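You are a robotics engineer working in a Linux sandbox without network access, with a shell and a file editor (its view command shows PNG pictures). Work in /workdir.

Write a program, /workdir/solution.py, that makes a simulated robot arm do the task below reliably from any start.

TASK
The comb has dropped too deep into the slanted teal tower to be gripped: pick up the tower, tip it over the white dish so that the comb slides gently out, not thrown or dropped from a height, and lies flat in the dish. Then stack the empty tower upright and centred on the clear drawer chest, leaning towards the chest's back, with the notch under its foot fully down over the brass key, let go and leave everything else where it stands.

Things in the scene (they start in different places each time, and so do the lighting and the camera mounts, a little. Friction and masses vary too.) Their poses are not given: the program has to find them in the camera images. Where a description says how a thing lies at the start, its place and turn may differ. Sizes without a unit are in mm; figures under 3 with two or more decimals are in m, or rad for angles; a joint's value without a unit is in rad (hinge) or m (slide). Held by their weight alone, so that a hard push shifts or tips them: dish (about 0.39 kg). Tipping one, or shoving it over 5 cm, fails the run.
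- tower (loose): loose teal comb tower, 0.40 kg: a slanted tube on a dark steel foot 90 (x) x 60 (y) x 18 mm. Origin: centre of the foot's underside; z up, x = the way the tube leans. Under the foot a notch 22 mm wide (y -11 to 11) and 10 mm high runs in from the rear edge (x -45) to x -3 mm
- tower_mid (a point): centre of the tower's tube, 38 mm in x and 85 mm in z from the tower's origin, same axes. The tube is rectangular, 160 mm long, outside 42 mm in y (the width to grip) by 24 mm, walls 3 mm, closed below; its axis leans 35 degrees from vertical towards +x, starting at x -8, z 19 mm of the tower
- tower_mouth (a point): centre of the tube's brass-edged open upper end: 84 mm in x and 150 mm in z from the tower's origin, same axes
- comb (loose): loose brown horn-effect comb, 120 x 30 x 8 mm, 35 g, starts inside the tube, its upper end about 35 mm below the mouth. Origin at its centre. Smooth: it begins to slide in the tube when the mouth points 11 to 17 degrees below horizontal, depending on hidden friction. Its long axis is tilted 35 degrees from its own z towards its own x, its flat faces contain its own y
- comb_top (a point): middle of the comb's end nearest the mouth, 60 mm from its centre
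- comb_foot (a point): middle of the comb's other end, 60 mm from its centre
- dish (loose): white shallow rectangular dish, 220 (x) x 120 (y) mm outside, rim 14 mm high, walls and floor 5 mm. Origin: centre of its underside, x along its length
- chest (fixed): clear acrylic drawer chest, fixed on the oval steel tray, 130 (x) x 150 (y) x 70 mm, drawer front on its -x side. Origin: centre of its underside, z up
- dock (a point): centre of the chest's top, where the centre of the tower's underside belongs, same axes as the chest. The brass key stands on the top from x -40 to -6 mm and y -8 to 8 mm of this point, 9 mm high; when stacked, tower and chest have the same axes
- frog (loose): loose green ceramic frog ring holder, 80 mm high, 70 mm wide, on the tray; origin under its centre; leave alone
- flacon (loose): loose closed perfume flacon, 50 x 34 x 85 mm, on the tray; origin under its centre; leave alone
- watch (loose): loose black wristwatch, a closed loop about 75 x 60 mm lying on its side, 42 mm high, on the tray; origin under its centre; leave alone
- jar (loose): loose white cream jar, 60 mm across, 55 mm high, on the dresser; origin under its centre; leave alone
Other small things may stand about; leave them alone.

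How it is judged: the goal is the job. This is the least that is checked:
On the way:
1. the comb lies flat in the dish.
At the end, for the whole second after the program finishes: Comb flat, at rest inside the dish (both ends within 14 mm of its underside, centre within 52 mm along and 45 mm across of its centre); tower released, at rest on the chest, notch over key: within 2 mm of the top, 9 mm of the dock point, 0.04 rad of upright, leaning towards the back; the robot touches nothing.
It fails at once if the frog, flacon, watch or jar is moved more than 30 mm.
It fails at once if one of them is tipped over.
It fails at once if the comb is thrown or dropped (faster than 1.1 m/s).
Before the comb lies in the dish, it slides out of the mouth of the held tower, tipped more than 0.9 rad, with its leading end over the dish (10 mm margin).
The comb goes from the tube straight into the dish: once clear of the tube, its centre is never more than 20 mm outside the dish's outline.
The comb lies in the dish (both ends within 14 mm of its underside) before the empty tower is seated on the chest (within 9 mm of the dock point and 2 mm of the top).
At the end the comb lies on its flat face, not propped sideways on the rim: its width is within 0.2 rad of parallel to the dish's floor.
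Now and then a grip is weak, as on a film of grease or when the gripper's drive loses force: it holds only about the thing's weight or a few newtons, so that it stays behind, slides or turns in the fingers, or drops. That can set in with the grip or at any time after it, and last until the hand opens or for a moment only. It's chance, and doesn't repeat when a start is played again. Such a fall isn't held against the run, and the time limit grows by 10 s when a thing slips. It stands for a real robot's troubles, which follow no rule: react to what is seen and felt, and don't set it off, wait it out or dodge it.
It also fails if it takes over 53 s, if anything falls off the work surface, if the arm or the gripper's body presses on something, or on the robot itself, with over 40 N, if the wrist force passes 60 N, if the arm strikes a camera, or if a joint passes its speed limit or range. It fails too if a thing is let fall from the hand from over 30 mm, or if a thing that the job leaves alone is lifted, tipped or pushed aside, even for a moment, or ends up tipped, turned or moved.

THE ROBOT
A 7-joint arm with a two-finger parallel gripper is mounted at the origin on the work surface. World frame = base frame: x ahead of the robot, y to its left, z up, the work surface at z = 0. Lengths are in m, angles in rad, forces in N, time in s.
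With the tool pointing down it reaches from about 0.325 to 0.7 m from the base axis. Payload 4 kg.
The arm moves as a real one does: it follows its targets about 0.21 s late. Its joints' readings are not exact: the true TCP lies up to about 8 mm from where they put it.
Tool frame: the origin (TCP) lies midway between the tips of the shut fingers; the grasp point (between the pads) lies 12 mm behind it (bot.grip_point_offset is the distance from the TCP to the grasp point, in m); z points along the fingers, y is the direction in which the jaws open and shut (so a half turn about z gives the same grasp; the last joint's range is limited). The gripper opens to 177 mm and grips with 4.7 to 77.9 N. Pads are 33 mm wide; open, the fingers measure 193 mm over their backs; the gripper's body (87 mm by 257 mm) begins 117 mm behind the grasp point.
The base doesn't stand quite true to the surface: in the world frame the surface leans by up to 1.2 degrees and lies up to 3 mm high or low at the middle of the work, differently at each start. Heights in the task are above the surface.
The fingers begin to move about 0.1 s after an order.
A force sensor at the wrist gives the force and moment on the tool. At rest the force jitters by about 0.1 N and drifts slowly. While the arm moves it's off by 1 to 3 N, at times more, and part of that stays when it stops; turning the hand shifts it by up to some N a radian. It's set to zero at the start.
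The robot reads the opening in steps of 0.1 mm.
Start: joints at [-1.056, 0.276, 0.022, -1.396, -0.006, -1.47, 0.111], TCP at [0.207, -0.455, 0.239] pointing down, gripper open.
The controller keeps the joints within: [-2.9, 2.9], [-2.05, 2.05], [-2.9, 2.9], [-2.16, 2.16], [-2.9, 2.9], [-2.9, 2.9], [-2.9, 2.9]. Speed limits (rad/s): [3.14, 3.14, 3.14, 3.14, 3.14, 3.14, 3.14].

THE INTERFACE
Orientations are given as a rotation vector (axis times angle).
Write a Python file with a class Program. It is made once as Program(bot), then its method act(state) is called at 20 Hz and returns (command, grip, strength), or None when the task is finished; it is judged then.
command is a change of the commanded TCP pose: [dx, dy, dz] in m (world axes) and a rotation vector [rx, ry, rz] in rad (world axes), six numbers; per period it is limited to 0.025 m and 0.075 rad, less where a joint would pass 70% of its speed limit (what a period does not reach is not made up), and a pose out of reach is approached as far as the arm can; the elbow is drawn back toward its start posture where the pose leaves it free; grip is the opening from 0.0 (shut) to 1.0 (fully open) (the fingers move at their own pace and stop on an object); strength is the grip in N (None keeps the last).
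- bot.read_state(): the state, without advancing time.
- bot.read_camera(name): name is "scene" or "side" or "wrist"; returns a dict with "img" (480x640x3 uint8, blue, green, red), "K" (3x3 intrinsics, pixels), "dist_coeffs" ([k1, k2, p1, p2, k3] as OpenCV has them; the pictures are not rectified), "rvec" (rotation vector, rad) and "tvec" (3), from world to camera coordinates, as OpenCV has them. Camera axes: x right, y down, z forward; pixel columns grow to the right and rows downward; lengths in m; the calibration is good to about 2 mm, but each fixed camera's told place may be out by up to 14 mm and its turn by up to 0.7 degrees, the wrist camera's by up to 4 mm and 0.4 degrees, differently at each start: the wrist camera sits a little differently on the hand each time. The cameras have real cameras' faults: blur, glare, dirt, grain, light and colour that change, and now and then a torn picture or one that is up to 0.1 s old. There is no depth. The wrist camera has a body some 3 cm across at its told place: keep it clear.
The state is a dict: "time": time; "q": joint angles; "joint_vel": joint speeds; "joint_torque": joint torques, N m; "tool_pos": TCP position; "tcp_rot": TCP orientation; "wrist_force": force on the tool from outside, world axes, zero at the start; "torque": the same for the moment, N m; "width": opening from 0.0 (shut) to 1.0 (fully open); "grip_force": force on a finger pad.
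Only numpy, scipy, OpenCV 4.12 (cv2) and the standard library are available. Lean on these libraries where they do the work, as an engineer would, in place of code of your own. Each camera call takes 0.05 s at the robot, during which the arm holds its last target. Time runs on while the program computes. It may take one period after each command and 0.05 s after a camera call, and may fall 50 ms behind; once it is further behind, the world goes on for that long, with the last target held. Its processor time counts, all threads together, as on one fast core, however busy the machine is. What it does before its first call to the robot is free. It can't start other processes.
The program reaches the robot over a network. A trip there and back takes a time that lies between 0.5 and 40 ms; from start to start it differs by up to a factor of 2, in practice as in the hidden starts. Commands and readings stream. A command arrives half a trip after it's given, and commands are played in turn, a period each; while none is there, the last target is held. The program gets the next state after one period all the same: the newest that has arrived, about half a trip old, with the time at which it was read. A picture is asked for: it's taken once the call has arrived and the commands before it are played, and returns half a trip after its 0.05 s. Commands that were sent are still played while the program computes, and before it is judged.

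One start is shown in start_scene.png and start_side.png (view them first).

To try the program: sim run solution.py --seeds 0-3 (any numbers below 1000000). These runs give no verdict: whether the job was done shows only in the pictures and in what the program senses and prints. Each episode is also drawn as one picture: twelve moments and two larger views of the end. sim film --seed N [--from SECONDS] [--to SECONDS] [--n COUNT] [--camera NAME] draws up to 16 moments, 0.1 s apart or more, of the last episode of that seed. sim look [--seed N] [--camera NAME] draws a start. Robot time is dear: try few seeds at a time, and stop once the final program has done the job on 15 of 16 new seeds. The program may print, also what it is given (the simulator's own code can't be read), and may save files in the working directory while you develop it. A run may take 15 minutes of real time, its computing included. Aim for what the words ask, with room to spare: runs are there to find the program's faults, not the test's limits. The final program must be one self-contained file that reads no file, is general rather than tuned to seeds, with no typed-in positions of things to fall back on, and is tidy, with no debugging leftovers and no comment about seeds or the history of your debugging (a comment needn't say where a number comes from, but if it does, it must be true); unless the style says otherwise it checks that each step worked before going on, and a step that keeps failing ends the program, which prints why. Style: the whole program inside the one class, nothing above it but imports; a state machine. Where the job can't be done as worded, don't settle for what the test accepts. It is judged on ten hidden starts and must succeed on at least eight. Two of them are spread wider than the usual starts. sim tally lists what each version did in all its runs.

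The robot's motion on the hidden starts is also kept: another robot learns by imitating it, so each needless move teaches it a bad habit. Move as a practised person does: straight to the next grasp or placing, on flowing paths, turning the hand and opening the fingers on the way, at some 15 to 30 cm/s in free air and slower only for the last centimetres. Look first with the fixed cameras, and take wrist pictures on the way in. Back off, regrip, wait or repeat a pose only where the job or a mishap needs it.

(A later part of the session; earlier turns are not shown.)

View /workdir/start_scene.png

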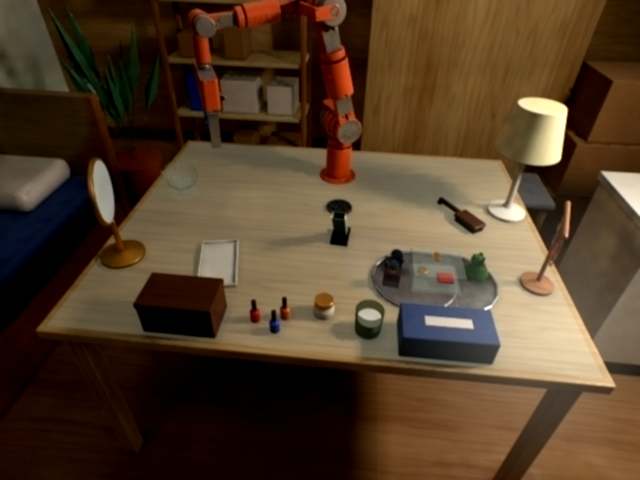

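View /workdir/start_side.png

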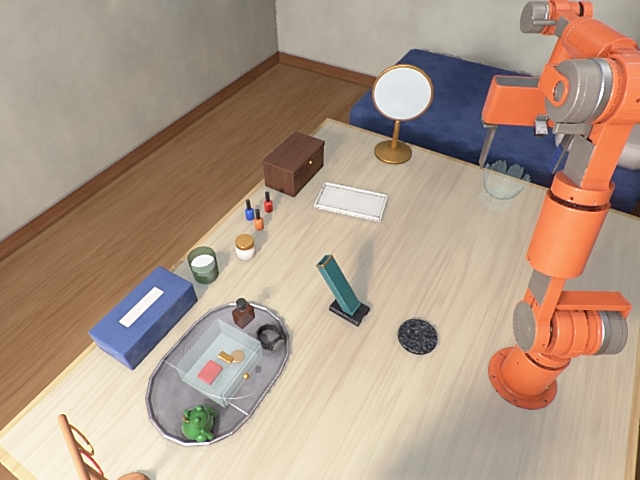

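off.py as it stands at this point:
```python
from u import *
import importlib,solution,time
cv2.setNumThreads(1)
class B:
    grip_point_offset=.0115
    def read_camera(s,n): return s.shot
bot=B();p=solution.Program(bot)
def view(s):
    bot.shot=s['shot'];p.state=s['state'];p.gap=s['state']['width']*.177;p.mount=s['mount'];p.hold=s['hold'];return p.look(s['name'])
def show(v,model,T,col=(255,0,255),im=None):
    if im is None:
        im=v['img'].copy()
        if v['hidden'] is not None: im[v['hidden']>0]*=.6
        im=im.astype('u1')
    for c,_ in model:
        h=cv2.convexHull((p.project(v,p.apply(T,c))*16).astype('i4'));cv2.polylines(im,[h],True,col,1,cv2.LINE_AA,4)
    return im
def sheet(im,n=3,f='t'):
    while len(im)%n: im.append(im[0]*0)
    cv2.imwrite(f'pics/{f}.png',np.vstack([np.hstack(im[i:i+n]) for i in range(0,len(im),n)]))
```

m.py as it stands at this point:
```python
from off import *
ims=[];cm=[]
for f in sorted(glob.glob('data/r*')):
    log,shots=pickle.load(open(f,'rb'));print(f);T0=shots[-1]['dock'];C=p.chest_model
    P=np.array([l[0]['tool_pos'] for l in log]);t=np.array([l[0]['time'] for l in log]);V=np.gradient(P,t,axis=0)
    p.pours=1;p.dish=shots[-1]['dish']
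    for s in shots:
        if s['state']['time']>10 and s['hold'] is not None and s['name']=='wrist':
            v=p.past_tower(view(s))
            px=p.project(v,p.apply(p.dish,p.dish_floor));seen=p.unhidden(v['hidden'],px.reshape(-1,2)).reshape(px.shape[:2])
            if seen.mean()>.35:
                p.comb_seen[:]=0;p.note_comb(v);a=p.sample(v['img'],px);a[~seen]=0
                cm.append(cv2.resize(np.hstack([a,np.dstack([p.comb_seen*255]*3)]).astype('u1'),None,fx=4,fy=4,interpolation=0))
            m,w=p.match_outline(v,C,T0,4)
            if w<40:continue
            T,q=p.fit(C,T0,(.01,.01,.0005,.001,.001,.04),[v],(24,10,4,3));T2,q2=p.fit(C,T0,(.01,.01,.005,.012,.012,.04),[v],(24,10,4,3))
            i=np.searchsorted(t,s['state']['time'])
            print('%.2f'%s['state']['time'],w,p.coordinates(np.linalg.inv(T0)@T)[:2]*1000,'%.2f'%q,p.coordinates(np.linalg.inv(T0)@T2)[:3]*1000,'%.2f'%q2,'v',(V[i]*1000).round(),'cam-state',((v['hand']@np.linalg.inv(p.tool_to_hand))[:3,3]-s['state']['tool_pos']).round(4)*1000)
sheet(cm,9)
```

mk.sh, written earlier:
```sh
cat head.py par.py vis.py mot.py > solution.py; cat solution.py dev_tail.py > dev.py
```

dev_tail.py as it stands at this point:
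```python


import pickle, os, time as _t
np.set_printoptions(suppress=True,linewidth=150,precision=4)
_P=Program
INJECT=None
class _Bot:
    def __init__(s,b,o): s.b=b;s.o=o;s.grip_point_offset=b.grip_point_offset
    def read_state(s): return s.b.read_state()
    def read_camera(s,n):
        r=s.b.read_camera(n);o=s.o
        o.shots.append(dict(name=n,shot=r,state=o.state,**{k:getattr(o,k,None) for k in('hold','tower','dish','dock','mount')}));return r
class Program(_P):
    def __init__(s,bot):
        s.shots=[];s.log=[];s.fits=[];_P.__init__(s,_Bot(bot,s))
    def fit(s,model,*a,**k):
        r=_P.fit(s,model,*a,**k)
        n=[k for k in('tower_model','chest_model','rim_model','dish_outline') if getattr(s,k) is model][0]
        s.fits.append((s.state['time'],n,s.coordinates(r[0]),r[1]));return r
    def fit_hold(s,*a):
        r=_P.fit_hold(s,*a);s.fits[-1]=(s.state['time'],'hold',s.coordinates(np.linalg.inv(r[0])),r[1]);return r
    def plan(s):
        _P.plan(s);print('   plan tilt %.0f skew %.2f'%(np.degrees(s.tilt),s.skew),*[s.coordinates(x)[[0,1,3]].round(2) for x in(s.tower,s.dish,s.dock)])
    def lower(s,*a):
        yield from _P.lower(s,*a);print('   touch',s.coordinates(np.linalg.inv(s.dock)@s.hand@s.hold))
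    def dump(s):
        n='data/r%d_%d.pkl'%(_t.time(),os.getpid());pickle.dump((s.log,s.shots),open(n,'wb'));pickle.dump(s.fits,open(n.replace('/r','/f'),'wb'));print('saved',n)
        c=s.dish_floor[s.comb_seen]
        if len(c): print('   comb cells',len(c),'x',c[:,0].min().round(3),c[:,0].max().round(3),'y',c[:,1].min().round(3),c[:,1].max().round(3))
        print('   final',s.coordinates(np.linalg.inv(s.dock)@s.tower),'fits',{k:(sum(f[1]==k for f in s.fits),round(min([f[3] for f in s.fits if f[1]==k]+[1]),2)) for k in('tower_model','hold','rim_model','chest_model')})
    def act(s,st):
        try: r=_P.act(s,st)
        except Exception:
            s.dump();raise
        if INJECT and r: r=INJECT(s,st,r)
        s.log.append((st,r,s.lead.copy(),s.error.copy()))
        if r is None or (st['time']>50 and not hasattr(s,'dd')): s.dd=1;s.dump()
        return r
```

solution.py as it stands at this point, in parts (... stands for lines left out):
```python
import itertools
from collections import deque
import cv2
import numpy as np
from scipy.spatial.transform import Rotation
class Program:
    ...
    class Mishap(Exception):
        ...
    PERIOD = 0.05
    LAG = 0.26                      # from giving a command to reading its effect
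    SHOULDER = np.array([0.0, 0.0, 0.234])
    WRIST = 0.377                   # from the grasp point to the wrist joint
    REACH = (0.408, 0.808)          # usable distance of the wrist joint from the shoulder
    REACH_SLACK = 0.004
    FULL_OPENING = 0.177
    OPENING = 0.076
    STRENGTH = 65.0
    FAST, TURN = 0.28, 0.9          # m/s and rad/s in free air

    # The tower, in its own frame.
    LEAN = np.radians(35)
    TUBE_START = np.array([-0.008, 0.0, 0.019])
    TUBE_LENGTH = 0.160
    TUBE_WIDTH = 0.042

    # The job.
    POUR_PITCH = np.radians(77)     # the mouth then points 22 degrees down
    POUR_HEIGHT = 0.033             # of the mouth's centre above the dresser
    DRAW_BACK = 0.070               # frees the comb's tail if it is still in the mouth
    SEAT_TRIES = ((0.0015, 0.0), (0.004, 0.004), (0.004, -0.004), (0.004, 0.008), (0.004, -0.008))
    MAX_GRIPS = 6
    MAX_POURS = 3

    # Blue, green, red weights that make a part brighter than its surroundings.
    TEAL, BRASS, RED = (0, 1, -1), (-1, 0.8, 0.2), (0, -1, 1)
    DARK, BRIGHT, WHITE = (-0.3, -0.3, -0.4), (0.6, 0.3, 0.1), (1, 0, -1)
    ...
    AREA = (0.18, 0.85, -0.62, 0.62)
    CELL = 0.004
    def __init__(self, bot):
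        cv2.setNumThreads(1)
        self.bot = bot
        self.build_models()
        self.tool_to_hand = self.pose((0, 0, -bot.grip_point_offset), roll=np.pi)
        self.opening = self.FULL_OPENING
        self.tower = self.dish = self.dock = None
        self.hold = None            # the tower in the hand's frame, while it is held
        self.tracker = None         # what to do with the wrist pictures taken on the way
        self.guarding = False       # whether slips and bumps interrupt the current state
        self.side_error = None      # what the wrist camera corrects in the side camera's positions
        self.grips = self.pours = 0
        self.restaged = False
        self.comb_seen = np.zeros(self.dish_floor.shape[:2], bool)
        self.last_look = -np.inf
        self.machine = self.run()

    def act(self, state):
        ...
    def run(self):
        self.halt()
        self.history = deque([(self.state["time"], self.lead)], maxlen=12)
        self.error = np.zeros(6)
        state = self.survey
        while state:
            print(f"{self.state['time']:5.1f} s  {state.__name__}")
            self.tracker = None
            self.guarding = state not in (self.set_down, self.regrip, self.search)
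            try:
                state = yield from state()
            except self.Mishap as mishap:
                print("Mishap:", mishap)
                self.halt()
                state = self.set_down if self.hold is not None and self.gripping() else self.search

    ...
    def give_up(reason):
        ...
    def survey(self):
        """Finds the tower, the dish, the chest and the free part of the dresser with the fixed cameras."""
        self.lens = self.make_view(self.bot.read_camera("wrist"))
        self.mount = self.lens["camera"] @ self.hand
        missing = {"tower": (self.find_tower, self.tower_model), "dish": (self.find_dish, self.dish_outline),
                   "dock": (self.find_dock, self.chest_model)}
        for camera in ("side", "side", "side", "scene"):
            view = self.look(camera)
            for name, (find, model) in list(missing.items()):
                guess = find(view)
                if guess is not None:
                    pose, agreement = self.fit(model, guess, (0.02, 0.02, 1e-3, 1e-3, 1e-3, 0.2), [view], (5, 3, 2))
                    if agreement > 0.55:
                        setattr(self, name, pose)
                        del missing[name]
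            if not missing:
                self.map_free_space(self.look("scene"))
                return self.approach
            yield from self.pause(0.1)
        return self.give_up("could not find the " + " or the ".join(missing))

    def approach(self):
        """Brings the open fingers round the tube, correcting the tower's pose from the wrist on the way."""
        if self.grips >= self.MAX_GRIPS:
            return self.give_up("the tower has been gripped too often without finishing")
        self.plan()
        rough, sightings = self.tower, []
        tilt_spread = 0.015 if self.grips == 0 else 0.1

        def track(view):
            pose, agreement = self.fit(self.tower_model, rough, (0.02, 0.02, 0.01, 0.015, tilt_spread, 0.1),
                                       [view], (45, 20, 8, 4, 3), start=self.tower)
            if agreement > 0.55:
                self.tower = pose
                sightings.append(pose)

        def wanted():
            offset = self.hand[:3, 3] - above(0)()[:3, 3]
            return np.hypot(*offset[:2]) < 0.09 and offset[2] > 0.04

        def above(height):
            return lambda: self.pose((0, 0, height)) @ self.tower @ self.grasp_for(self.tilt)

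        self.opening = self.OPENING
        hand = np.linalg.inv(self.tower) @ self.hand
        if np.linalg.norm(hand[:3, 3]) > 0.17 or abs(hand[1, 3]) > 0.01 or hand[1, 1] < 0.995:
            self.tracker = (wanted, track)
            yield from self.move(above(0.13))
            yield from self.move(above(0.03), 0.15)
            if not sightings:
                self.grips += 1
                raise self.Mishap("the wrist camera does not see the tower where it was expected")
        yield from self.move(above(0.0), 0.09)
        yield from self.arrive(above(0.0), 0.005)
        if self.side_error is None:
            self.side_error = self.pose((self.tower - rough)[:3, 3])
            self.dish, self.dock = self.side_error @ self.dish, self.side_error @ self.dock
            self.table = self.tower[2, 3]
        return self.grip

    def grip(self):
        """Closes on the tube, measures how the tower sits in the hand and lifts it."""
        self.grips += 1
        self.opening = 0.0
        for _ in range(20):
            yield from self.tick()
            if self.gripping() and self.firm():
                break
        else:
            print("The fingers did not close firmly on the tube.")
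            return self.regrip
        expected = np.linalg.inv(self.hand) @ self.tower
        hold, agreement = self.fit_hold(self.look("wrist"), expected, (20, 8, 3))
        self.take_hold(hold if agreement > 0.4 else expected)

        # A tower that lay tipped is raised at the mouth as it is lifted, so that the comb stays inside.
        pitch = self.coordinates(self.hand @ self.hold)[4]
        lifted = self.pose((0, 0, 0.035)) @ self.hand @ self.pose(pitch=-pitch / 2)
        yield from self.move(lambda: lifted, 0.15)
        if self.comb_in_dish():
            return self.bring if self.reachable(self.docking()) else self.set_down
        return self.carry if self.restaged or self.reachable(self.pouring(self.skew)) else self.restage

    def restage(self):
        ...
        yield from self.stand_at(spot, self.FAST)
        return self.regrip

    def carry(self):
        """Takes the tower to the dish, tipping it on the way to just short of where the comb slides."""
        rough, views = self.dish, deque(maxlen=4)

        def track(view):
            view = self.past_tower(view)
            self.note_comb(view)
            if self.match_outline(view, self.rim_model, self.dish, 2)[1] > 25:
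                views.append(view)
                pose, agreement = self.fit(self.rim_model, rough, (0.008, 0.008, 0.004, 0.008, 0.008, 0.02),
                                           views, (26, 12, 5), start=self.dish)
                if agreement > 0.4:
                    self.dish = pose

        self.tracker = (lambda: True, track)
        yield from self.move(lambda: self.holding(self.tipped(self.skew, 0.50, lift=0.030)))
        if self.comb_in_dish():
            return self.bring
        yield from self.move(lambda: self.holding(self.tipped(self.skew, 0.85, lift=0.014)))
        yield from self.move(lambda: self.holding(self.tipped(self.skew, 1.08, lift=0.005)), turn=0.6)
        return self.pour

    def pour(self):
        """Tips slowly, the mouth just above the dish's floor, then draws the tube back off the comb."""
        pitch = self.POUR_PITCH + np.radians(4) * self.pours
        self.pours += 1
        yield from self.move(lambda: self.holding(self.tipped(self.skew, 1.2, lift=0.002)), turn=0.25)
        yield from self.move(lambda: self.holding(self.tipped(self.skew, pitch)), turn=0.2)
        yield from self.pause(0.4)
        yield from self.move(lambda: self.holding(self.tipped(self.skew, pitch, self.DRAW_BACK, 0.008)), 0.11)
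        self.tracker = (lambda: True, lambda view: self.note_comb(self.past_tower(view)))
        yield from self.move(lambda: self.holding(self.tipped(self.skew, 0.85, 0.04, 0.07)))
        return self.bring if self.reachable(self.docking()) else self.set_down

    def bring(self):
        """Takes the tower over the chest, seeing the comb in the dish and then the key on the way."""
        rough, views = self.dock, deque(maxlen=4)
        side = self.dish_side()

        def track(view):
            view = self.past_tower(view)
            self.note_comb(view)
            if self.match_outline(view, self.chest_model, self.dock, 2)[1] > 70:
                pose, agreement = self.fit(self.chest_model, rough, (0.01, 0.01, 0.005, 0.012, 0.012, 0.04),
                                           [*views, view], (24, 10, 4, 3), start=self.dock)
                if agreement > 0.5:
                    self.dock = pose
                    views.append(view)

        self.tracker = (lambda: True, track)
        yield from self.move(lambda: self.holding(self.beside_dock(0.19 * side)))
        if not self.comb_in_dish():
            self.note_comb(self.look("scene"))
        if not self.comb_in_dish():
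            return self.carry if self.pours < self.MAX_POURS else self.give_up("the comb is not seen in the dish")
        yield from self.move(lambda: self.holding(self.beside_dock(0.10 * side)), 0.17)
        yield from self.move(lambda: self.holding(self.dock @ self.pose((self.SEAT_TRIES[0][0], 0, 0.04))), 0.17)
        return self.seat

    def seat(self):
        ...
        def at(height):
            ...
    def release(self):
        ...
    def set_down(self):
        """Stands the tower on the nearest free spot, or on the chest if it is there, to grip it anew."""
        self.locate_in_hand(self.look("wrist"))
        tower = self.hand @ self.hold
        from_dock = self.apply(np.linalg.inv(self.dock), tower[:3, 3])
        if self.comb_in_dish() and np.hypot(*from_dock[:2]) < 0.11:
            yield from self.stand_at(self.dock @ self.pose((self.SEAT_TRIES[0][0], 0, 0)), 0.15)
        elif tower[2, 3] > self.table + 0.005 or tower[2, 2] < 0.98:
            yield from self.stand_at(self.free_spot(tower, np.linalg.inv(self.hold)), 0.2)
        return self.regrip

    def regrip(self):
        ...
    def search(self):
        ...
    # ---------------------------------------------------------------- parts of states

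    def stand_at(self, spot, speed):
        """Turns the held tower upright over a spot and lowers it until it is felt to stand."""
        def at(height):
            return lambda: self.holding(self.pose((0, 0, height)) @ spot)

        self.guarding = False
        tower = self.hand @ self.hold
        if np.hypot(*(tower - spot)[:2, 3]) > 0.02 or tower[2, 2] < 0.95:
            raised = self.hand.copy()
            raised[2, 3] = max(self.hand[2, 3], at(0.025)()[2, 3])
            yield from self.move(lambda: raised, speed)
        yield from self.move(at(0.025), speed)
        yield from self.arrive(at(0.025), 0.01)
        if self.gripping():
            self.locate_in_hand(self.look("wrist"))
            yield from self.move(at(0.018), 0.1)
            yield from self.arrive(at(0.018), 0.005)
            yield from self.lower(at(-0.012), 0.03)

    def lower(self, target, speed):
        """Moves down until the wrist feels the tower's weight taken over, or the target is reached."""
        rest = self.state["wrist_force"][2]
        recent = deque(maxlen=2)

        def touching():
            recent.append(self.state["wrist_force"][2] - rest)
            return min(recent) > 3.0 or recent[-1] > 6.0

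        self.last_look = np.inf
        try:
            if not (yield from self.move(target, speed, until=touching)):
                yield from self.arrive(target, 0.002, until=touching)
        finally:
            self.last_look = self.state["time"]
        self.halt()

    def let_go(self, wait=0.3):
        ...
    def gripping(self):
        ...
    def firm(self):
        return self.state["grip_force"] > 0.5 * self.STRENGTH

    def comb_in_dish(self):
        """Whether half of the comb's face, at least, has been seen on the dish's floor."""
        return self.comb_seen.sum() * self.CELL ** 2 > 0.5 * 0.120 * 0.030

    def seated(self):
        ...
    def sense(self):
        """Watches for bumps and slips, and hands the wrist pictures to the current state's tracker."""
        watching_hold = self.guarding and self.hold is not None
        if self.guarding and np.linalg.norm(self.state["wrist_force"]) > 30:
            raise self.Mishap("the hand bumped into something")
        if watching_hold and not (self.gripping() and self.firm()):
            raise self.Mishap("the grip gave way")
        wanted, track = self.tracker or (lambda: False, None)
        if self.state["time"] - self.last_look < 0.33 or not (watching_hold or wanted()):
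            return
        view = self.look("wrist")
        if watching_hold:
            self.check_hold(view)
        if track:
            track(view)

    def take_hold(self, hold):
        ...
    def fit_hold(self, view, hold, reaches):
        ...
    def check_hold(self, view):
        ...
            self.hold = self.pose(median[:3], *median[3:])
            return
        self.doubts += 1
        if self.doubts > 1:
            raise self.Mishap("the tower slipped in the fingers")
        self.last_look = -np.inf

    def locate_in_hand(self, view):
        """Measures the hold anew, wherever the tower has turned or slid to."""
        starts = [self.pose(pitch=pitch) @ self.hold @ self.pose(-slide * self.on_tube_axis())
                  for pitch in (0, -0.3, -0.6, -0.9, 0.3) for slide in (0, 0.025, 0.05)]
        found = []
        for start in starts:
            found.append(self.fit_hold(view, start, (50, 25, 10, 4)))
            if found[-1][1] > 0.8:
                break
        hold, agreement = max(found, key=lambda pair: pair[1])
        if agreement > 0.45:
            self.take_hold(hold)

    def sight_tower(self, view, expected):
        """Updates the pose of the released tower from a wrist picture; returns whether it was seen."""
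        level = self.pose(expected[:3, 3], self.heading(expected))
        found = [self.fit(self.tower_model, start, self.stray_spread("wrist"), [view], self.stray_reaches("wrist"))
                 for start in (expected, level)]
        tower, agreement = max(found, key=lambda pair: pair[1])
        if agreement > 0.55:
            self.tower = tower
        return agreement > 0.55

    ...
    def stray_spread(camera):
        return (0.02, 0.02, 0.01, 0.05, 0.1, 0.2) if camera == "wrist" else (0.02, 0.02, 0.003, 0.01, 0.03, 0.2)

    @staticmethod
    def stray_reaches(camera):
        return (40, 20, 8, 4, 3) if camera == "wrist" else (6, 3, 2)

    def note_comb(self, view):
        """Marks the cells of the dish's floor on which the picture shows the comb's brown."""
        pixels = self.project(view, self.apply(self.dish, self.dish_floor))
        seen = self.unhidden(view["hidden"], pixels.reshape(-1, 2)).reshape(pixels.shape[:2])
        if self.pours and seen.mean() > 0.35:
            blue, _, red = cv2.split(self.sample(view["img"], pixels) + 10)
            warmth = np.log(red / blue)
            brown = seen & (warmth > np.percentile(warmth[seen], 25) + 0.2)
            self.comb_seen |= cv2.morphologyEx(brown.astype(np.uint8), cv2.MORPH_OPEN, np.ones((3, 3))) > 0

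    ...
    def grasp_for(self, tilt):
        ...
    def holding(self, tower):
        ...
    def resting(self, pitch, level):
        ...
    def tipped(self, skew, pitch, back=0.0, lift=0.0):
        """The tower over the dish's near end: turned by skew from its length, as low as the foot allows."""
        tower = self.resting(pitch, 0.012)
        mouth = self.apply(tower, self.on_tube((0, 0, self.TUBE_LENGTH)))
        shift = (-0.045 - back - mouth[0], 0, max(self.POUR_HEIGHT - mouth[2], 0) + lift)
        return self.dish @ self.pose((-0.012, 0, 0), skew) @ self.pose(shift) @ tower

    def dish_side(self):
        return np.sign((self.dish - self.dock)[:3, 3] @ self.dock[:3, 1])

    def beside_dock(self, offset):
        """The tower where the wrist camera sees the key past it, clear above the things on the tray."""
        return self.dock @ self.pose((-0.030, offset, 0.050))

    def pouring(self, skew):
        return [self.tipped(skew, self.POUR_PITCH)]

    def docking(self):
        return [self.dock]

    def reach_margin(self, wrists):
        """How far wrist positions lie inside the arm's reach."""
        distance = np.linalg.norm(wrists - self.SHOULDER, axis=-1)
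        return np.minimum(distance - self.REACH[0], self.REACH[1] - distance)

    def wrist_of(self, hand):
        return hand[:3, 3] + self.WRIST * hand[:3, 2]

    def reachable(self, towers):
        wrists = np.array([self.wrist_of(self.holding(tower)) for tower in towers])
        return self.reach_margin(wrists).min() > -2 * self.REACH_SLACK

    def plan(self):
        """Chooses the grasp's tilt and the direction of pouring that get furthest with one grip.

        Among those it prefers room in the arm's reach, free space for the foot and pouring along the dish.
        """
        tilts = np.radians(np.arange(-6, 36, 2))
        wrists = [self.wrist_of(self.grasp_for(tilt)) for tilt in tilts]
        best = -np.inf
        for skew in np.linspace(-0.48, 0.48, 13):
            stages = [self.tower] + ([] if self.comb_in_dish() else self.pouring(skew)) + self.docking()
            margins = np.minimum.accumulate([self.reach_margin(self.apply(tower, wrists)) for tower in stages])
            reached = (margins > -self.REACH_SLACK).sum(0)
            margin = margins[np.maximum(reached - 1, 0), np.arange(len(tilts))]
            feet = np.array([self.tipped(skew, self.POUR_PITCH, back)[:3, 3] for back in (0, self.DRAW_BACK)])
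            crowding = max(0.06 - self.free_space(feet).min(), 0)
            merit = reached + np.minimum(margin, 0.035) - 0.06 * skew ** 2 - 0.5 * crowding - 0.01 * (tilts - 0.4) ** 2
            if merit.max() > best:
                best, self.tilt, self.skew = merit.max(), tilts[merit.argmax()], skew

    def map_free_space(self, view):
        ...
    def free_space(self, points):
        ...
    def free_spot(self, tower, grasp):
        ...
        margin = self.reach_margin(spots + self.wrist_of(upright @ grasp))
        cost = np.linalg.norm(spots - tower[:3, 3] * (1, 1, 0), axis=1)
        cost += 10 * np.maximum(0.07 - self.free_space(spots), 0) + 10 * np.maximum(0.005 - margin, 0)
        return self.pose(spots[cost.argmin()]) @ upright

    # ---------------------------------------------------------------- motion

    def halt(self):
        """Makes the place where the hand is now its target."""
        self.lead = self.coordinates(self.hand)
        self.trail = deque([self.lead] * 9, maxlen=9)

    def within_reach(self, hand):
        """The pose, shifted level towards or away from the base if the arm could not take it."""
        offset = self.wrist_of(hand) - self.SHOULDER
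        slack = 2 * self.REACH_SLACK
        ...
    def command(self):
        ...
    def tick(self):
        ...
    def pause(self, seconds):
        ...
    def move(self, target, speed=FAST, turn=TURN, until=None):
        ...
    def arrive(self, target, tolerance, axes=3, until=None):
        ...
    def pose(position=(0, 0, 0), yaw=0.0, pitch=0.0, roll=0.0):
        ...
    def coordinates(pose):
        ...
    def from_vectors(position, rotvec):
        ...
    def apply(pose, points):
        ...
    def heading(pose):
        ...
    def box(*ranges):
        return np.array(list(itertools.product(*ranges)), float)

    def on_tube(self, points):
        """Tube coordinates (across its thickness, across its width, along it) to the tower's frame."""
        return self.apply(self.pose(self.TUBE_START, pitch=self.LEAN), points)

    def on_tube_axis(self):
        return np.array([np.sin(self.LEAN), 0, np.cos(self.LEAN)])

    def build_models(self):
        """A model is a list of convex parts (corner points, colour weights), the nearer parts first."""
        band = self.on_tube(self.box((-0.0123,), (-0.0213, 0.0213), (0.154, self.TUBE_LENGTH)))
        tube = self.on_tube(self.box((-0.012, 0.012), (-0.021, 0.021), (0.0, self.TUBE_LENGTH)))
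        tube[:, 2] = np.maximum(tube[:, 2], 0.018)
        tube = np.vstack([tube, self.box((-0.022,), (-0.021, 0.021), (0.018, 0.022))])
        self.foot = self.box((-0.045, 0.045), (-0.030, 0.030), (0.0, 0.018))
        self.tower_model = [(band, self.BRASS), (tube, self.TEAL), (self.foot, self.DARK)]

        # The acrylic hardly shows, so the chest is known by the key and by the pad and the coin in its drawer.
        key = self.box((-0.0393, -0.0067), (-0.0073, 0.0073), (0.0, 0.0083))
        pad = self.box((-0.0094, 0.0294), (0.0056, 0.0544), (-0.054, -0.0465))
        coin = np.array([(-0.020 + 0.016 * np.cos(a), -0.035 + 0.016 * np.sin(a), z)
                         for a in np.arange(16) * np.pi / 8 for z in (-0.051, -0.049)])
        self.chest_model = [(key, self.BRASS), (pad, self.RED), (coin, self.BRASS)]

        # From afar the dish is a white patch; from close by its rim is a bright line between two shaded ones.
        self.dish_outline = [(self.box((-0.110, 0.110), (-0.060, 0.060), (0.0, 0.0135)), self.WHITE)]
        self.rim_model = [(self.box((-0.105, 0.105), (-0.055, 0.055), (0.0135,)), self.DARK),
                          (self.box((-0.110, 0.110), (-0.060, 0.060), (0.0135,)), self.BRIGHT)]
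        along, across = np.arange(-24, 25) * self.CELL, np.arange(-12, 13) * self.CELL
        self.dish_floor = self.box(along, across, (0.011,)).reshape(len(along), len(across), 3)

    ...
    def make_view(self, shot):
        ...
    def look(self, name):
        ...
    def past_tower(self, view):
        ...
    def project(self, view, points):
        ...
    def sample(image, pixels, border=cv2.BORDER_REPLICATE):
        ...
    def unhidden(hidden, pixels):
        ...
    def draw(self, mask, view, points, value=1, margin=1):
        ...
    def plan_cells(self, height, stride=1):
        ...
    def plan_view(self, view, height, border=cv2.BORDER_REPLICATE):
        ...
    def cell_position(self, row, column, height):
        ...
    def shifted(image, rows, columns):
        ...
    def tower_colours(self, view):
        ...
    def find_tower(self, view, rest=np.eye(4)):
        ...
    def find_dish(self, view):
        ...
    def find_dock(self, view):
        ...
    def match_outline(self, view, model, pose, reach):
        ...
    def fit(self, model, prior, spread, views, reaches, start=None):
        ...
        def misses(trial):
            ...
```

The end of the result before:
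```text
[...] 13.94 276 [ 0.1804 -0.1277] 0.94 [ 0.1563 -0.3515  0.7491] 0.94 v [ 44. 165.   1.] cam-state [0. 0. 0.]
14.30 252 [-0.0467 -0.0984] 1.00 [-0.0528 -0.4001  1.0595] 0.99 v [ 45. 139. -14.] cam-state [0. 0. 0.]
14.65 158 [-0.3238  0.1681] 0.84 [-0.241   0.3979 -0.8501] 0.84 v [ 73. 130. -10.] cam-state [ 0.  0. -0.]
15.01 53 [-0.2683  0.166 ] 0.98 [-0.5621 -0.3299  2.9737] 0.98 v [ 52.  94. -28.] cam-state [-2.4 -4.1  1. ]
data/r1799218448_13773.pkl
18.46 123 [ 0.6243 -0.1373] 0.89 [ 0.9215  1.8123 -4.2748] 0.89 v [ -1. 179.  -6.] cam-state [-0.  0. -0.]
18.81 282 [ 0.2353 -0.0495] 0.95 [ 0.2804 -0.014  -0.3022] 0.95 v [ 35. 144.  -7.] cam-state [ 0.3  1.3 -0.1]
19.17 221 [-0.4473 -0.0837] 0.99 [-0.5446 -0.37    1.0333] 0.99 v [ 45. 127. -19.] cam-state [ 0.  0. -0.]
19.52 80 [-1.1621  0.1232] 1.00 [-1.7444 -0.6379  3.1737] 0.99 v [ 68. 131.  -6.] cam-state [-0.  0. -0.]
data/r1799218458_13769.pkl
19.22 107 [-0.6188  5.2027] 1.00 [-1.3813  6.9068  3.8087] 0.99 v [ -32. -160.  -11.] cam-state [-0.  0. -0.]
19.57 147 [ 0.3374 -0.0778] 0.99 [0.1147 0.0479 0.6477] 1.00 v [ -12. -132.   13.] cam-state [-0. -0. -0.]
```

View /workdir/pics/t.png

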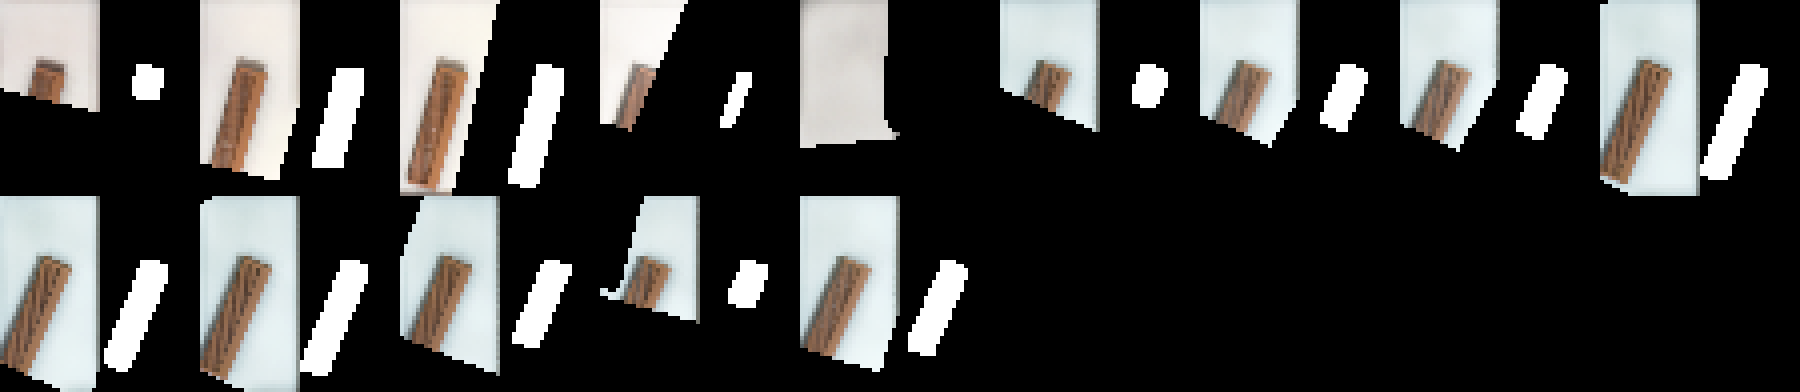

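```bash
cd /workdir; cat > ed.py <<'E'
s=open('solution.py').read()
def R(a,b,n=1):
    global s
    assert s.count(a)>=1,a
    assert n!=1 or s.count(a)==1,('multi',a)
    s=s.replace(a,b)
def B(a,b,new):
    global s
    i=s.index(a);j=s.index(b,i);s=s[:i]+new+s[j:]
def W(): open('solution.py','w').write(s)
E
cat > e1.py <<'E'
exec(open('ed.py').read())
R('''        self.tracker = None         # what to do with the wrist pictures taken on the way
''','''        self.tracker = None         # what the current state does with wrist pictures taken on the way
        self.look_interval = np.inf
''')
R('''            self.tracker = None
            self.guarding =''','''            self.tracker, self.look_interval = None, self.LOOK_INTERVAL
            self.guarding =''')
R('''    FAST, TURN = 0.28, 0.9          # m/s and rad/s in free air
''','''    FAST, TURN = 0.28, 0.9          # m/s and rad/s in free air
    LOOK_INTERVAL = 0.33            # between wrist pictures, each of which holds up the commands briefly
''')
R('''                self.halt()
                state = self.set_down''','''                self.halt(self.history[-1][1] + self.error if self.is_free() else None)
                state = self.set_down''')
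R('''    def halt(self):
        """Makes the place where the hand is now its target."""
        self.lead = self.coordinates(self.hand)
''','''    def halt(self, place=None):
        """Drops the path ahead and stops at the given coordinates, or where the hand is now."""
        self.lead = self.coordinates(self.hand) if place is None else place
''')
B("        def track(view):\n            pose, agreement = self.fit(self.tower_model, rough","        def above(height)",'''        def track(view):
            pose, agreement = self.fit(self.tower_model, rough, (0.02, 0.02, 0.01, 0.015, tilt_spread, 0.1),
                                       [view], (45, 20, 8, 4, 3), start=self.tower)
            if agreement > 0.55:
                self.tower = pose
                sightings.append(pose)

        def overhead():
            offset = self.hand[:3, 3] - above(0)()[:3, 3]
            return np.hypot(*offset[:2]) < 0.09 and offset[2] > 0.04

''')
R("tilt_spread = 0.015 if self.grips == 0 else 0.1","tilt_spread = 0.015 if rough[2, 2] > 0.999 else 0.1")
R('''            self.tracker = (wanted, track)
            yield from self.move(above(0.13))
            yield from self.move(above(0.03), 0.15)
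''','''            yield from self.move(above(0.13), until=overhead)
            self.tracker = track
            yield from self.move(above(0.13))
            yield from self.move(above(0.03), 0.15)
''')
R('''        yield from self.move(above(0.0), 0.09)
''','''        yield from self.move(above(0.0), 0.09)
        self.tracker = None
''')
B("        def overhead():","        def above(height)",'''        def overhead():
            return np.hypot(*(self.hand - above(0)())[:2, 3]) < 0.10

''')
R('''        self.take_hold(hold if agreement > 0.4 else expected)''','''        self.take_hold(hold if agreement > 0.4 else expected)''')
R('''        if self.comb_in_dish():
            return self.bring if self.reachable(self.docking()) else self.set_down
        return self.carry if self.restaged or self.reachable(self.pouring(self.skew)) else self.restage''','''        if self.comb_in_dish():
            return self.bring if self.reachable(self.dock) else self.set_down
        return self.carry if self.restaged or self.reachable(self.tipped(self.skew, self.POUR_PITCH)) else self.restage''')
R('''            view = self.past_tower(view)
            self.note_comb(view)
''','',2)
R("self.tracker = (lambda: True, track)","self.tracker = track",2)
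R("        self.tracker = (lambda: True, lambda view: self.note_comb(self.past_tower(view)))\n","")
R("self.reachable(self.docking())","self.reachable(self.dock)")
R('''        rough, views = self.dock, deque(maxlen=4)
        side = self.dish_side()
''','''        rough, views = self.dock, deque(maxlen=5)
        side = self.dish_side()
''')
B("            if self.match_outline(view, self.chest_model, self.dock, 2)","        return self.seat",'''            if self.match_outline(view, self.chest_model, self.dock, 2)[1] > 70:
                pose, agreement = self.fit(self.chest_model, rough, (0.01, 0.01, 0.005, 0.012, 0.012, 0.04),
                                           [*views, view], (24, 10, 4, 3), start=self.dock)
                if agreement > 0.4:
                    self.dock = pose
                    views.append(view)

        self.tracker = track
        yield from self.move(lambda: self.holding(self.short_of_dock(0.12, 0.20 * side)))
        if not self.comb_in_dish():
            self.seek_comb(self.look("scene"))
        if not self.comb_in_dish():
            return self.carry if self.pours < self.MAX_POURS else self.give_up("the comb is not seen in the dish")
        yield from self.move(lambda: self.holding(self.short_of_dock(0.10, 0.15 * side)), 0.22)
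        self.look_interval = 0.18
        yield from self.move(lambda: self.holding(self.short_of_dock(0.06, 0.08 * side)), 0.17)
        yield from self.move(lambda: self.holding(self.dock @ self.pose((self.SEAT_TRIES[0][0], 0, 0.04))), 0.17)
''')
R('''        self.locate_in_hand(self.look("wrist"))
        tower = self.hand @ self.hold
        from_dock''','''        self.locate_in_hand(self.look("wrist"))
        tower = self.pose(self.lead[:3], *self.lead[3:]) @ self.hold
        from_dock''')
R('''        self.guarding = False
        tower = self.hand @ self.hold
        if np.hypot(*(tower - spot)[:2, 3]) > 0.02 or tower[2, 2] < 0.95:
            raised = self.hand.copy()
            raised[2, 3] = max(self.hand[2, 3], at(0.025)()[2, 3])
''','''        self.guarding = False
        raised = self.pose(self.lead[:3], *self.lead[3:])
        if raised[2, 3] < at(0.025)()[2, 3]:
            raised[2, 3] = at(0.025)()[2, 3]
''')
B("        self.last_look = np.inf","        self.halt()\n\n    def let_go",'''        self.look_interval = np.inf
        if not (yield from self.move(target, speed, until=touching)):
            yield from self.arrive(target, 0.002, until=touching)
        self.look_interval = self.LOOK_INTERVAL
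''')
R('''> 0.5 * self.STRENGTH
''','''> 0.8 * self.STRENGTH

    def is_free(self):
        return np.linalg.norm(self.state["wrist_force"]) < 30
''')
R('''Whether half of the comb's face, at least,''','''Whether a good part of the comb's face''');R("> 0.5 * 0.120","> 0.35 * 0.120")
R('''np.linalg.norm(self.state["wrist_force"]) > 30:''','''not self.is_free():''')
B("        wanted, track = self.tracker or","    def locate_in_hand",'''        if self.state["time"] - self.last_look < self.look_interval or not (watching_hold or self.tracker):
            return
        view = self.look("wrist")
        if watching_hold:
            self.check_hold(view)
            view = self.past_tower(view)
            if self.pours and (self.hand @ self.hold)[2, 2] > 0.6:
                self.note_comb(view, self.dish)
        if self.tracker:
            self.tracker(view)

    def take_hold(self, hold):
        self.hold = self.first_hold = hold
        self.holds = deque([self.coordinates(hold)], maxlen=7)
        self.doubts = 0

    def fit_hold(self, view, hold, reaches, pitch_spread=0.003):
        """The tower in the hand's frame. One picture tells its pitch poorly, so that is normally held."""
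        spread = (0.02, 0.003, 0.02, 0.004, pitch_spread, 0.006)
        tower, agreement = self.fit(self.tower_model, view["hand"] @ hold, spread, [view], reaches)
        return np.linalg.inv(view["hand"]) @ tower, agreement

    def check_hold(self, view):
        """Refines the hold; the tower has slipped if its ends have moved in two pictures running."""
        hold, agreement = self.fit_hold(view, self.first_hold, (20, 6, 3))
        ends = self.on_tube([(-0.012, 0, 0), (-0.012, 0, self.TUBE_LENGTH)])
        then, now = (self.project(view, self.apply(view["hand"] @ h, ends)) for h in (self.first_hold, hold))
        if agreement > 0.45 and np.abs(now - then).max() < 13:
            self.doubts = 0
            self.holds.append(self.coordinates(hold))
            median = np.median(self.holds, axis=0)
            self.hold = self.pose(median[:3], *median[3:])
            return
        self.doubts += 1
        if self.doubts > 1:
            raise self.Mishap("the tower slipped in the fingers")
        self.last_look = -np.inf

''')
R('''        starts = [self.pose(pitch=pitch) @ self.hold @ self.pose(-slide * self.on_tube_axis())
''','''        axis = self.on_tube((0, 0, 1)) - self.TUBE_START
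        starts = [self.pose(pitch=pitch) @ self.hold @ self.pose(-slide * axis)
''')
R("self.fit_hold(view, start, (50, 25, 10, 4))","self.fit_hold(view, start, (50, 25, 10, 4), pitch_spread=0.2)")
B("    def on_tube_axis","    def build_models","")
B("        level = self.pose(expected[:3, 3]","        if agreement > 0.55:\n            self.tower = tower",'''        level = self.pose(expected[:3, 3], self.heading(expected))
        reaches = self.stray_reaches("wrist")
        tower, agreement = self.fit(self.tower_model, level, (0.02, 0.02, 0.02, 0.008, 0.008, 0.2), [view], reaches)
        tilted = self.fit(self.tower_model, expected, self.stray_spread("wrist"), [view], reaches)
        if tilted[1] > agreement + 0.1:
            tower, agreement = tilted
''')
R('''    def note_comb(self, view):''','''    def seek_comb(self, view):
        """Looks for the comb with a fixed camera, placing the dish in its picture first."""
        dish, agreement = self.fit(self.dish_outline, self.dish, (0.02, 0.02, 1e-3, 1e-3, 1e-3, 0.02), [view], (10, 5, 3))
        if agreement > 0.5:
            self.note_comb(view, dish, border=3)

    def note_comb(self, view, dish, border=1):''')
R("pixels = self.project(view, self.apply(self.dish, self.dish_floor))","pixels = self.project(view, self.apply(dish, self.dish_floor))")
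R("        if self.pours and seen.mean() > 0.35:","        seen[:border] = seen[-border:] = seen[:, :border] = seen[:, -border:] = False\n        if seen.mean() > 0.3:")
B("    def beside_dock","    def reach_margin",'''    def short_of_dock(self, before, beside):
        """The tower where the wrist camera sees the key past it, clear above the things on the tray."""
        return self.dock @ self.pose((-before, beside, 0.050))

''')
B("    def reachable","    def plan",'''    def reachable(self, tower):
        return self.reach_margin(self.wrist_of(self.holding(tower))) > -2 * self.REACH_SLACK

''')
R('''        best = -np.inf
''','''        key_view = self.reach_margin(self.apply(self.short_of_dock(0.08, 0.11 * self.dish_side()), wrists))
        tilt_cost = 0.01 * (tilts - 0.35) ** 2 + 0.1 * np.maximum(-key_view, 0)
        best = -np.inf
''')
R("stages = [self.tower] + ([] if self.comb_in_dish() else self.pouring(skew)) + self.docking()","pour = [] if self.comb_in_dish() else [self.tipped(skew, self.POUR_PITCH)]\n            stages = [self.tower, *pour, self.dock]")
R("- 0.5 * crowding - 0.01 * (tilts - 0.4) ** 2","- 0.5 * crowding - tilt_cost")
R("shift = (-0.045 - back","shift = (-0.055 - back")
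W()
E
python3 e1.py; sed -i 's/def fit_hold(s,\*a):/def fit_hold(s,*a,**k):/; s/_P.fit_hold(s,\*a)/_P.fit_hold(s,*a,**k)/; s/round(min(\[f\[3\]/round(float(min([f[3]/; s/+\[1\]),2)/+[1])),2)/' dev_tail.py; sh mk.sh
cat > m.py <<'E'
from off import *
cm=[]
for f in sorted(glob.glob('data/r*')):
    log,shots=pickle.load(open(f,'rb'));h0=None;d=[];H=[]
    p.pours=1;p.dish=shots[-1]['dish']
    for s in shots:
        if s['name']=='scene' and s['state']['time']>5:
            v=view(s);p.comb_seen[:]=0;p.seek_comb(v);dish,q=p.fit(p.dish_outline, p.dish, (0.02, 0.02, 1e-3, 1e-3, 1e-3, 0.02), [v], (10, 5, 3))
            a=p.sample(v['img'],p.project(v,p.apply(dish,p.dish_floor)));print('scene',q,p.comb_seen.sum())
            cm.append(cv2.resize(np.hstack([a,np.dstack([p.comb_seen*255]*3)]).astype('u1'),None,fx=4,fy=4,interpolation=0))
        if s['hold'] is None: h0=None;continue
        if s['name']!='wrist':continue
        v=view(s)
        if h0 is None:h0=s['hold']
        h,q=p.fit_hold(v,h0,(20,6,3));ends=p.on_tube([(-.012,0,0),(-.012,0,.16)])
        a,b=(p.project(v,p.apply(v['hand']@x,ends)) for x in(h0,h));d.append((np.abs(a-b).max(),q));H.append(p.coordinates(h))
    d=np.array(d);print(f,d[:,0].round(0).astype(int),d[:,1].min(),np.std(H,0)*1000)
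sheet(cm,4)
E
python3 m.py
```

View /workdir/pics/t.png

```text
data/r1799217685_7612.pkl [ 6  6  6  6  7  8  6  6  6  6  6  6  6  5  5  5  5  5  5  5  5  5  5  4  5  5  5  6  6 16] 0.23897058823529413 [0.4845 0.6009 2.328  1.4075 0.948  0.8738]
data/r1799217708_7613.pkl [12  9  9  9  9  9  9  9  9  9  9  9 10 10 10 10 10 10 10 10  9  9  9  9  9  9  9  9 10  9  9  8  8  8  9  9  9 17] 0.19365079365079366 [0.4209 0.303  0.9283 1.3029 1.9839 0.5574]
scene 0.8888888888888888 215
data/r1799218410_13772.pkl [0 0 0 0 0 0 1 1 1 1 1 1 1 1 1 1 1 1 1 1 1 1 1 1 1 1 1 1] 0.7755102040816326 [0.0736 0.0813 0.3011 1.4795 1.5779 0.5503]
scene 0.9425287356321839 210
data/r1799218417_13768.pkl [0 0 1 0 1 1 5 5 5 5 5 5 5 1 1 1 1 5 5 4 4 4 4 4 3 3 3 3 2 2 1] 0.8205128205128205 [0.3194 0.1767 1.3027 1.0795 1.9816 0.7083]
scene 0.8297872340425532 282
data/r1799218448_13773.pkl [4 0 0 0 2 1 0 0 1 1 1 1 1 0 0 0 1 1 1 1 2 1 1 1 1 1 1 1 1 1] 0.8558558558558559 [  7.3909   0.0675   3.1226   2.1804 104.9832   0.9425]
data/r1799218458_13769.pkl [ 1  1  1  1  1  1  0  1  1  1  1  1  1  0  1  0  0  0  1  1  2  2  3  3  1  2 10 10 10 10 10 10 10 10 10 10 10 10 10  9 10] 0.8118279569892473 [1.0193 0.1637 0.6624 4.6456 2.7387 2.9229]
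```

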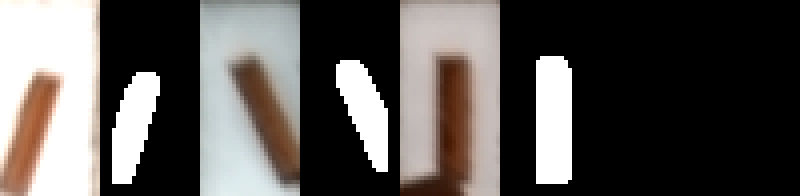

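```bash
cd /workdir; cat > e1.py <<'E'
exec(open('ed.py').read())
R("np.abs(now - then).max() < 13","np.abs(now - then).max() < 20")
R("(20, 6, 3))\n        ends","(28, 8, 3))\n        ends")
R("shift = (-0.055 - back","shift = (-0.060 - back");R("self.pose((-0.012, 0, 0), skew)","self.pose((-0.005, 0, 0), skew)")
R("        along, across = np.arange(-24, 25)","\n        # Where the comb is looked for. Things behind the dish can hide its far end from the scene camera.\n        along, across = np.arange(-24, 16)")
R("> 0.35 * 0.120","> 0.3 * 0.120")
R("DRAW_BACK = 0.070","DRAW_BACK = 0.050")
W()
E
python3 e1.py; sh mk.sh; mkdir -p old; mv data/r* data/f* old/; sim run dev.py --seeds 20-27 | tee o.txt | grep -v -E "drawn|survey"
```

```text
seed 20: ran (18.22 s, 0.12 s of it while the program computed)
  peaks (forces smoothed over 0.04 s; joint_speed as a share of its limit): {'wrist_N': 13.33, 'joint_speed': 0.24}
  printed:
      0.0 s  approach
       plan tilt 12 skew 0.00 [ 0.47 -0.    0.04] [0.54 0.23 0.35] [ 0.59 -0.34 -0.05]
      4.1 s  grip
      4.8 s  carry
      6.8 s  pour
     10.0 s  bring
     13.5 s  seat
       touch [ 0.0016 -0.0015  0.0003 -0.0097 -0.0013  0.0008]
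     15.6 s  release
    Done: the comb lies in the dish and the tower stands on the chest.
    saved data/r1799218813_25041.pkl
       comb cells 156 x -0.028 0.048 y -0.016 0.012
       final [ 0.0013 -0.0015 -0.001  -0.0084  0.0067  0.001 ] fits {'tower_model': (7, 0.75), 'hold': (31, 0.55), 'rim_model': (4, 0.33), 'chest_model': (8, 0.89)}
seed 21: ran (18.99 s, 0.1 s of it while the program computed)
  peaks (forces smoothed over 0.04 s; joint_speed as a share of its limit): {'wrist_N': 8.36, 'joint_speed': 0.25}
  printed:
      0.0 s  approach
       plan tilt 16 skew 0.00 [ 0.48 -0.    0.42] [ 0.5  -0.22 -0.26] [ 0.53  0.31 -0.03]
      4.2 s  grip
      4.8 s  carry
      6.9 s  pour
     10.1 s  bring
     13.4 s  seat
       touch [ 0.0027  0.0002  0.0015  0.001  -0.0017  0.0002]
     16.3 s  release
    Done: the comb lies in the dish and the tower stands on the chest.
    saved data/r1799218812_25047.pkl
       comb cells 209 x -0.056 0.048 y -0.016 0.012
       final [ 0.0043 -0.0001 -0.0002  0.0072  0.0051  0.001 ] fits {'tower_model': (7, 0.75), 'hold': (34, 0.68), 'rim_model': (4, 0.68), 'chest_model': (8, 0.9)}
seed 22: stopped at 31.49 s: the program stopped with an error, or used up its computing time (31.49 s, 0.07 s of it while the program computed)
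  peaks (forces smoothed over 0.04 s; joint_speed as a share of its limit): {'wrist_N': 6.38, 'joint_speed': 0.47}
  printed:
    Traceback (most recent call last):
      File "/workdir/dev.py", line 961, in act
        if r is None or (st['time']>50 and not hasattr(s,'dd')): s.dd=1;s.dump()
                                                                        ~~~~~~^^
      File "/workdir/dev.py", line 951, in dump
        n='data/r%d_%d.pkl'%(_t.time(),os.getpid());pickle.dump((s.log,s.shots),open(n,'wb'));pickle.dump(s.fits,open(n.replace('/r','/f'),'wb'));print('saved',n)
                                                    ~~~~~~~~~~~^^^^^^^^^^^^^^^^^^^^^^^^^^^^^^
    OSError: [Errno 27] File too large
      0.0 s  approach
       plan tilt 16 skew -0.48 [0.44 0.06 0.74] [ 0.63  0.25 -0.  ] [ 0.5  -0.28  0.22]
      4.4 s  grip
      5.0 s  carry
      7.8 s  pour
     11.1 s  bring
     13.1 s  carry
     16.2 s  pour
     20.0 s  bring
     22.0 s  carry
     25.1 s  pour
     29.4 s  bring
    Giving up: the comb is not seen in the dish
seed 23: ran (20.17 s, 0.14 s of it while the program computed)
  peaks (forces smoothed over 0.04 s; joint_speed as a share of its limit): {'wrist_N': 8.12, 'joint_speed': 0.36}
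  printed:
      0.0 s  approach
       plan tilt 14 skew 0.48 [0.41 0.13 0.37] [ 0.59 -0.34 -0.19] [ 0.61  0.24 -0.29]
      4.5 s  grip
      5.2 s  carry
      8.4 s  pour
     11.6 s  bring
     15.6 s  seat
       touch [ 0.0018  0.      0.0019  0.0058 -0.0017 -0.0001]
     17.5 s  release
    Done: the comb lies in the dish and the tower stands on the chest.
    saved data/r1799218818_25044.pkl
       comb cells 184 x -0.032 0.048 y -0.028 0.032
       final [ 0.0025 -0.0001 -0.001   0.0087  0.0074 -0.0011] fits {'tower_model': (7, 0.78), 'hold': (36, 0.77), 'rim_model': (3, 0.68), 'chest_model': (8, 0.9)}
seed 24: ran (22.04 s, 0.06 s of it while the program computed)
  peaks (forces smoothed over 0.04 s; joint_speed as a share of its limit): {'wrist_N': 23.08, 'joint_speed': 0.23}
  printed:
      0.0 s  approach
       plan tilt 10 skew 0.16 [ 0.42  0.09 -0.  ] [ 0.53  0.36 -0.29] [ 0.56 -0.3   0.12]
      4.4 s  grip
      5.0 s  carry
    Mishap: the grip gave way
      5.1 s  set_down
       touch [-0.0919  0.4079 -0.0718 -0.1017 -0.0016 -0.0013]
      6.4 s  regrip
      6.7 s  approach
       plan tilt 12 skew 0.24 [0.42 0.11 0.03] [ 0.53  0.37 -0.29] [ 0.56 -0.29  0.12]
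      7.0 s  grip
      7.7 s  carry
     10.1 s  pour
     13.3 s  bring
     17.6 s  seat
       touch [ 0.0012 -0.0005  0.0027 -0.0055 -0.0006  0.0004]
     19.4 s  release
    Done: the comb lies in the dish and the tower stands on the chest.
    saved data/r1799218949_1333.pkl
       comb cells 211 x -0.084 0.028 y -0.02 0.028
       final [ 0.0027 -0.0006 -0.0002 -0.0128  0.0002  0.0004] fits {'tower_model': (9, 0.65), 'hold': (37, 0.58), 'rim_model': (4, 0.38), 'chest_model': (8, 0.73)}
seed 25: ran (18.9 s, 0.33 s of it while the program computed)
  peaks (forces smoothed over 0.04 s; joint_speed as a share of its limit): {'wrist_N': 8.34, 'joint_speed': 0.43}
  printed:
      0.0 s  approach
       plan tilt 20 skew 0.00 [0.52 0.04 0.34] [ 0.55 -0.19  0.2 ] [ 0.5   0.32 -0.11]
      4.5 s  grip
      5.1 s  carry
      7.4 s  pour
     10.6 s  bring
     14.1 s  seat
       touch [ 0.0025 -0.0008 -0.0007  0.0065 -0.001  -0.0016]
     16.2 s  release
    Done: the comb lies in the dish and the tower stands on the chest.
    saved data/r1799218938_1383.pkl
       comb cells 241 x -0.084 0.04 y -0.008 0.02
       final [ 0.004  -0.0001 -0.0023  0.0142  0.0042 -0.0037] fits {'tower_model': (7, 0.68), 'hold': (32, 0.83), 'rim_model': (5, 0.83), 'chest_model': (8, 0.92)}
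seed 26: ran (18.43 s, 0.11 s of it while the program computed)
  peaks (forces smoothed over 0.04 s; joint_speed as a share of its limit): {'wrist_N': 9.51, 'joint_speed': 0.31}
  printed:
      0.6 s  approach
       plan tilt 14 skew 0.48 [ 0.44 -0.05 -0.24] [ 0.64 -0.17 -0.23] [0.61 0.27 0.26]
      4.5 s  grip
      5.1 s  carry
      7.1 s  pour
     10.3 s  bring
     13.6 s  seat
       touch [ 0.0028 -0.0002  0.0003  0.0006 -0.0024 -0.0002]
     15.8 s  release
    Done: the comb lies in the dish and the tower stands on the chest.
    saved data/r1799218940_1530.pkl
       comb cells 146 x -0.056 0.028 y -0.032 0.024
       final [ 0.0037  0.0005 -0.002   0.0082  0.0068 -0.0046] fits {'tower_model': (7, 0.74), 'hold': (30, 0.68), 'rim_model': (4, 0.65), 'chest_model': (8, 0.84)}
seed 27: ran (18.5 s, 0.1 s of it while the program computed)
  peaks (forces smoothed over 0.04 s; joint_speed as a share of its limit): {'wrist_N': 12.72, 'joint_speed': 0.27}
  printed:
      0.0 s  approach
       plan tilt 8 skew 0.00 [0.43 0.04 0.23] [ 0.48  0.26 -0.22] [ 0.51 -0.21  0.  ]
      4.2 s  grip
      4.9 s  carry
      7.2 s  pour
     10.3 s  bring
     13.8 s  seat
       touch [ 0.0017 -0.0008 -0.0009 -0.0054 -0.0008  0.    ]
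     15.8 s  release
    Done: the comb lies in the dish and the tower stands on the chest.
    saved data/r1799218995_8107.pkl
       comb cells 175 x -0.044 0.048 y -0.012 0.016
       final [ 0.0018 -0.0016 -0.0026 -0.0135  0.0059  0.0033] fits {'tower_model': (7, 0.76), 'hold': (32, 0.58), 'rim_model': (6, 0.4), 'chest_model': (7, 0.86)}
8 run
```

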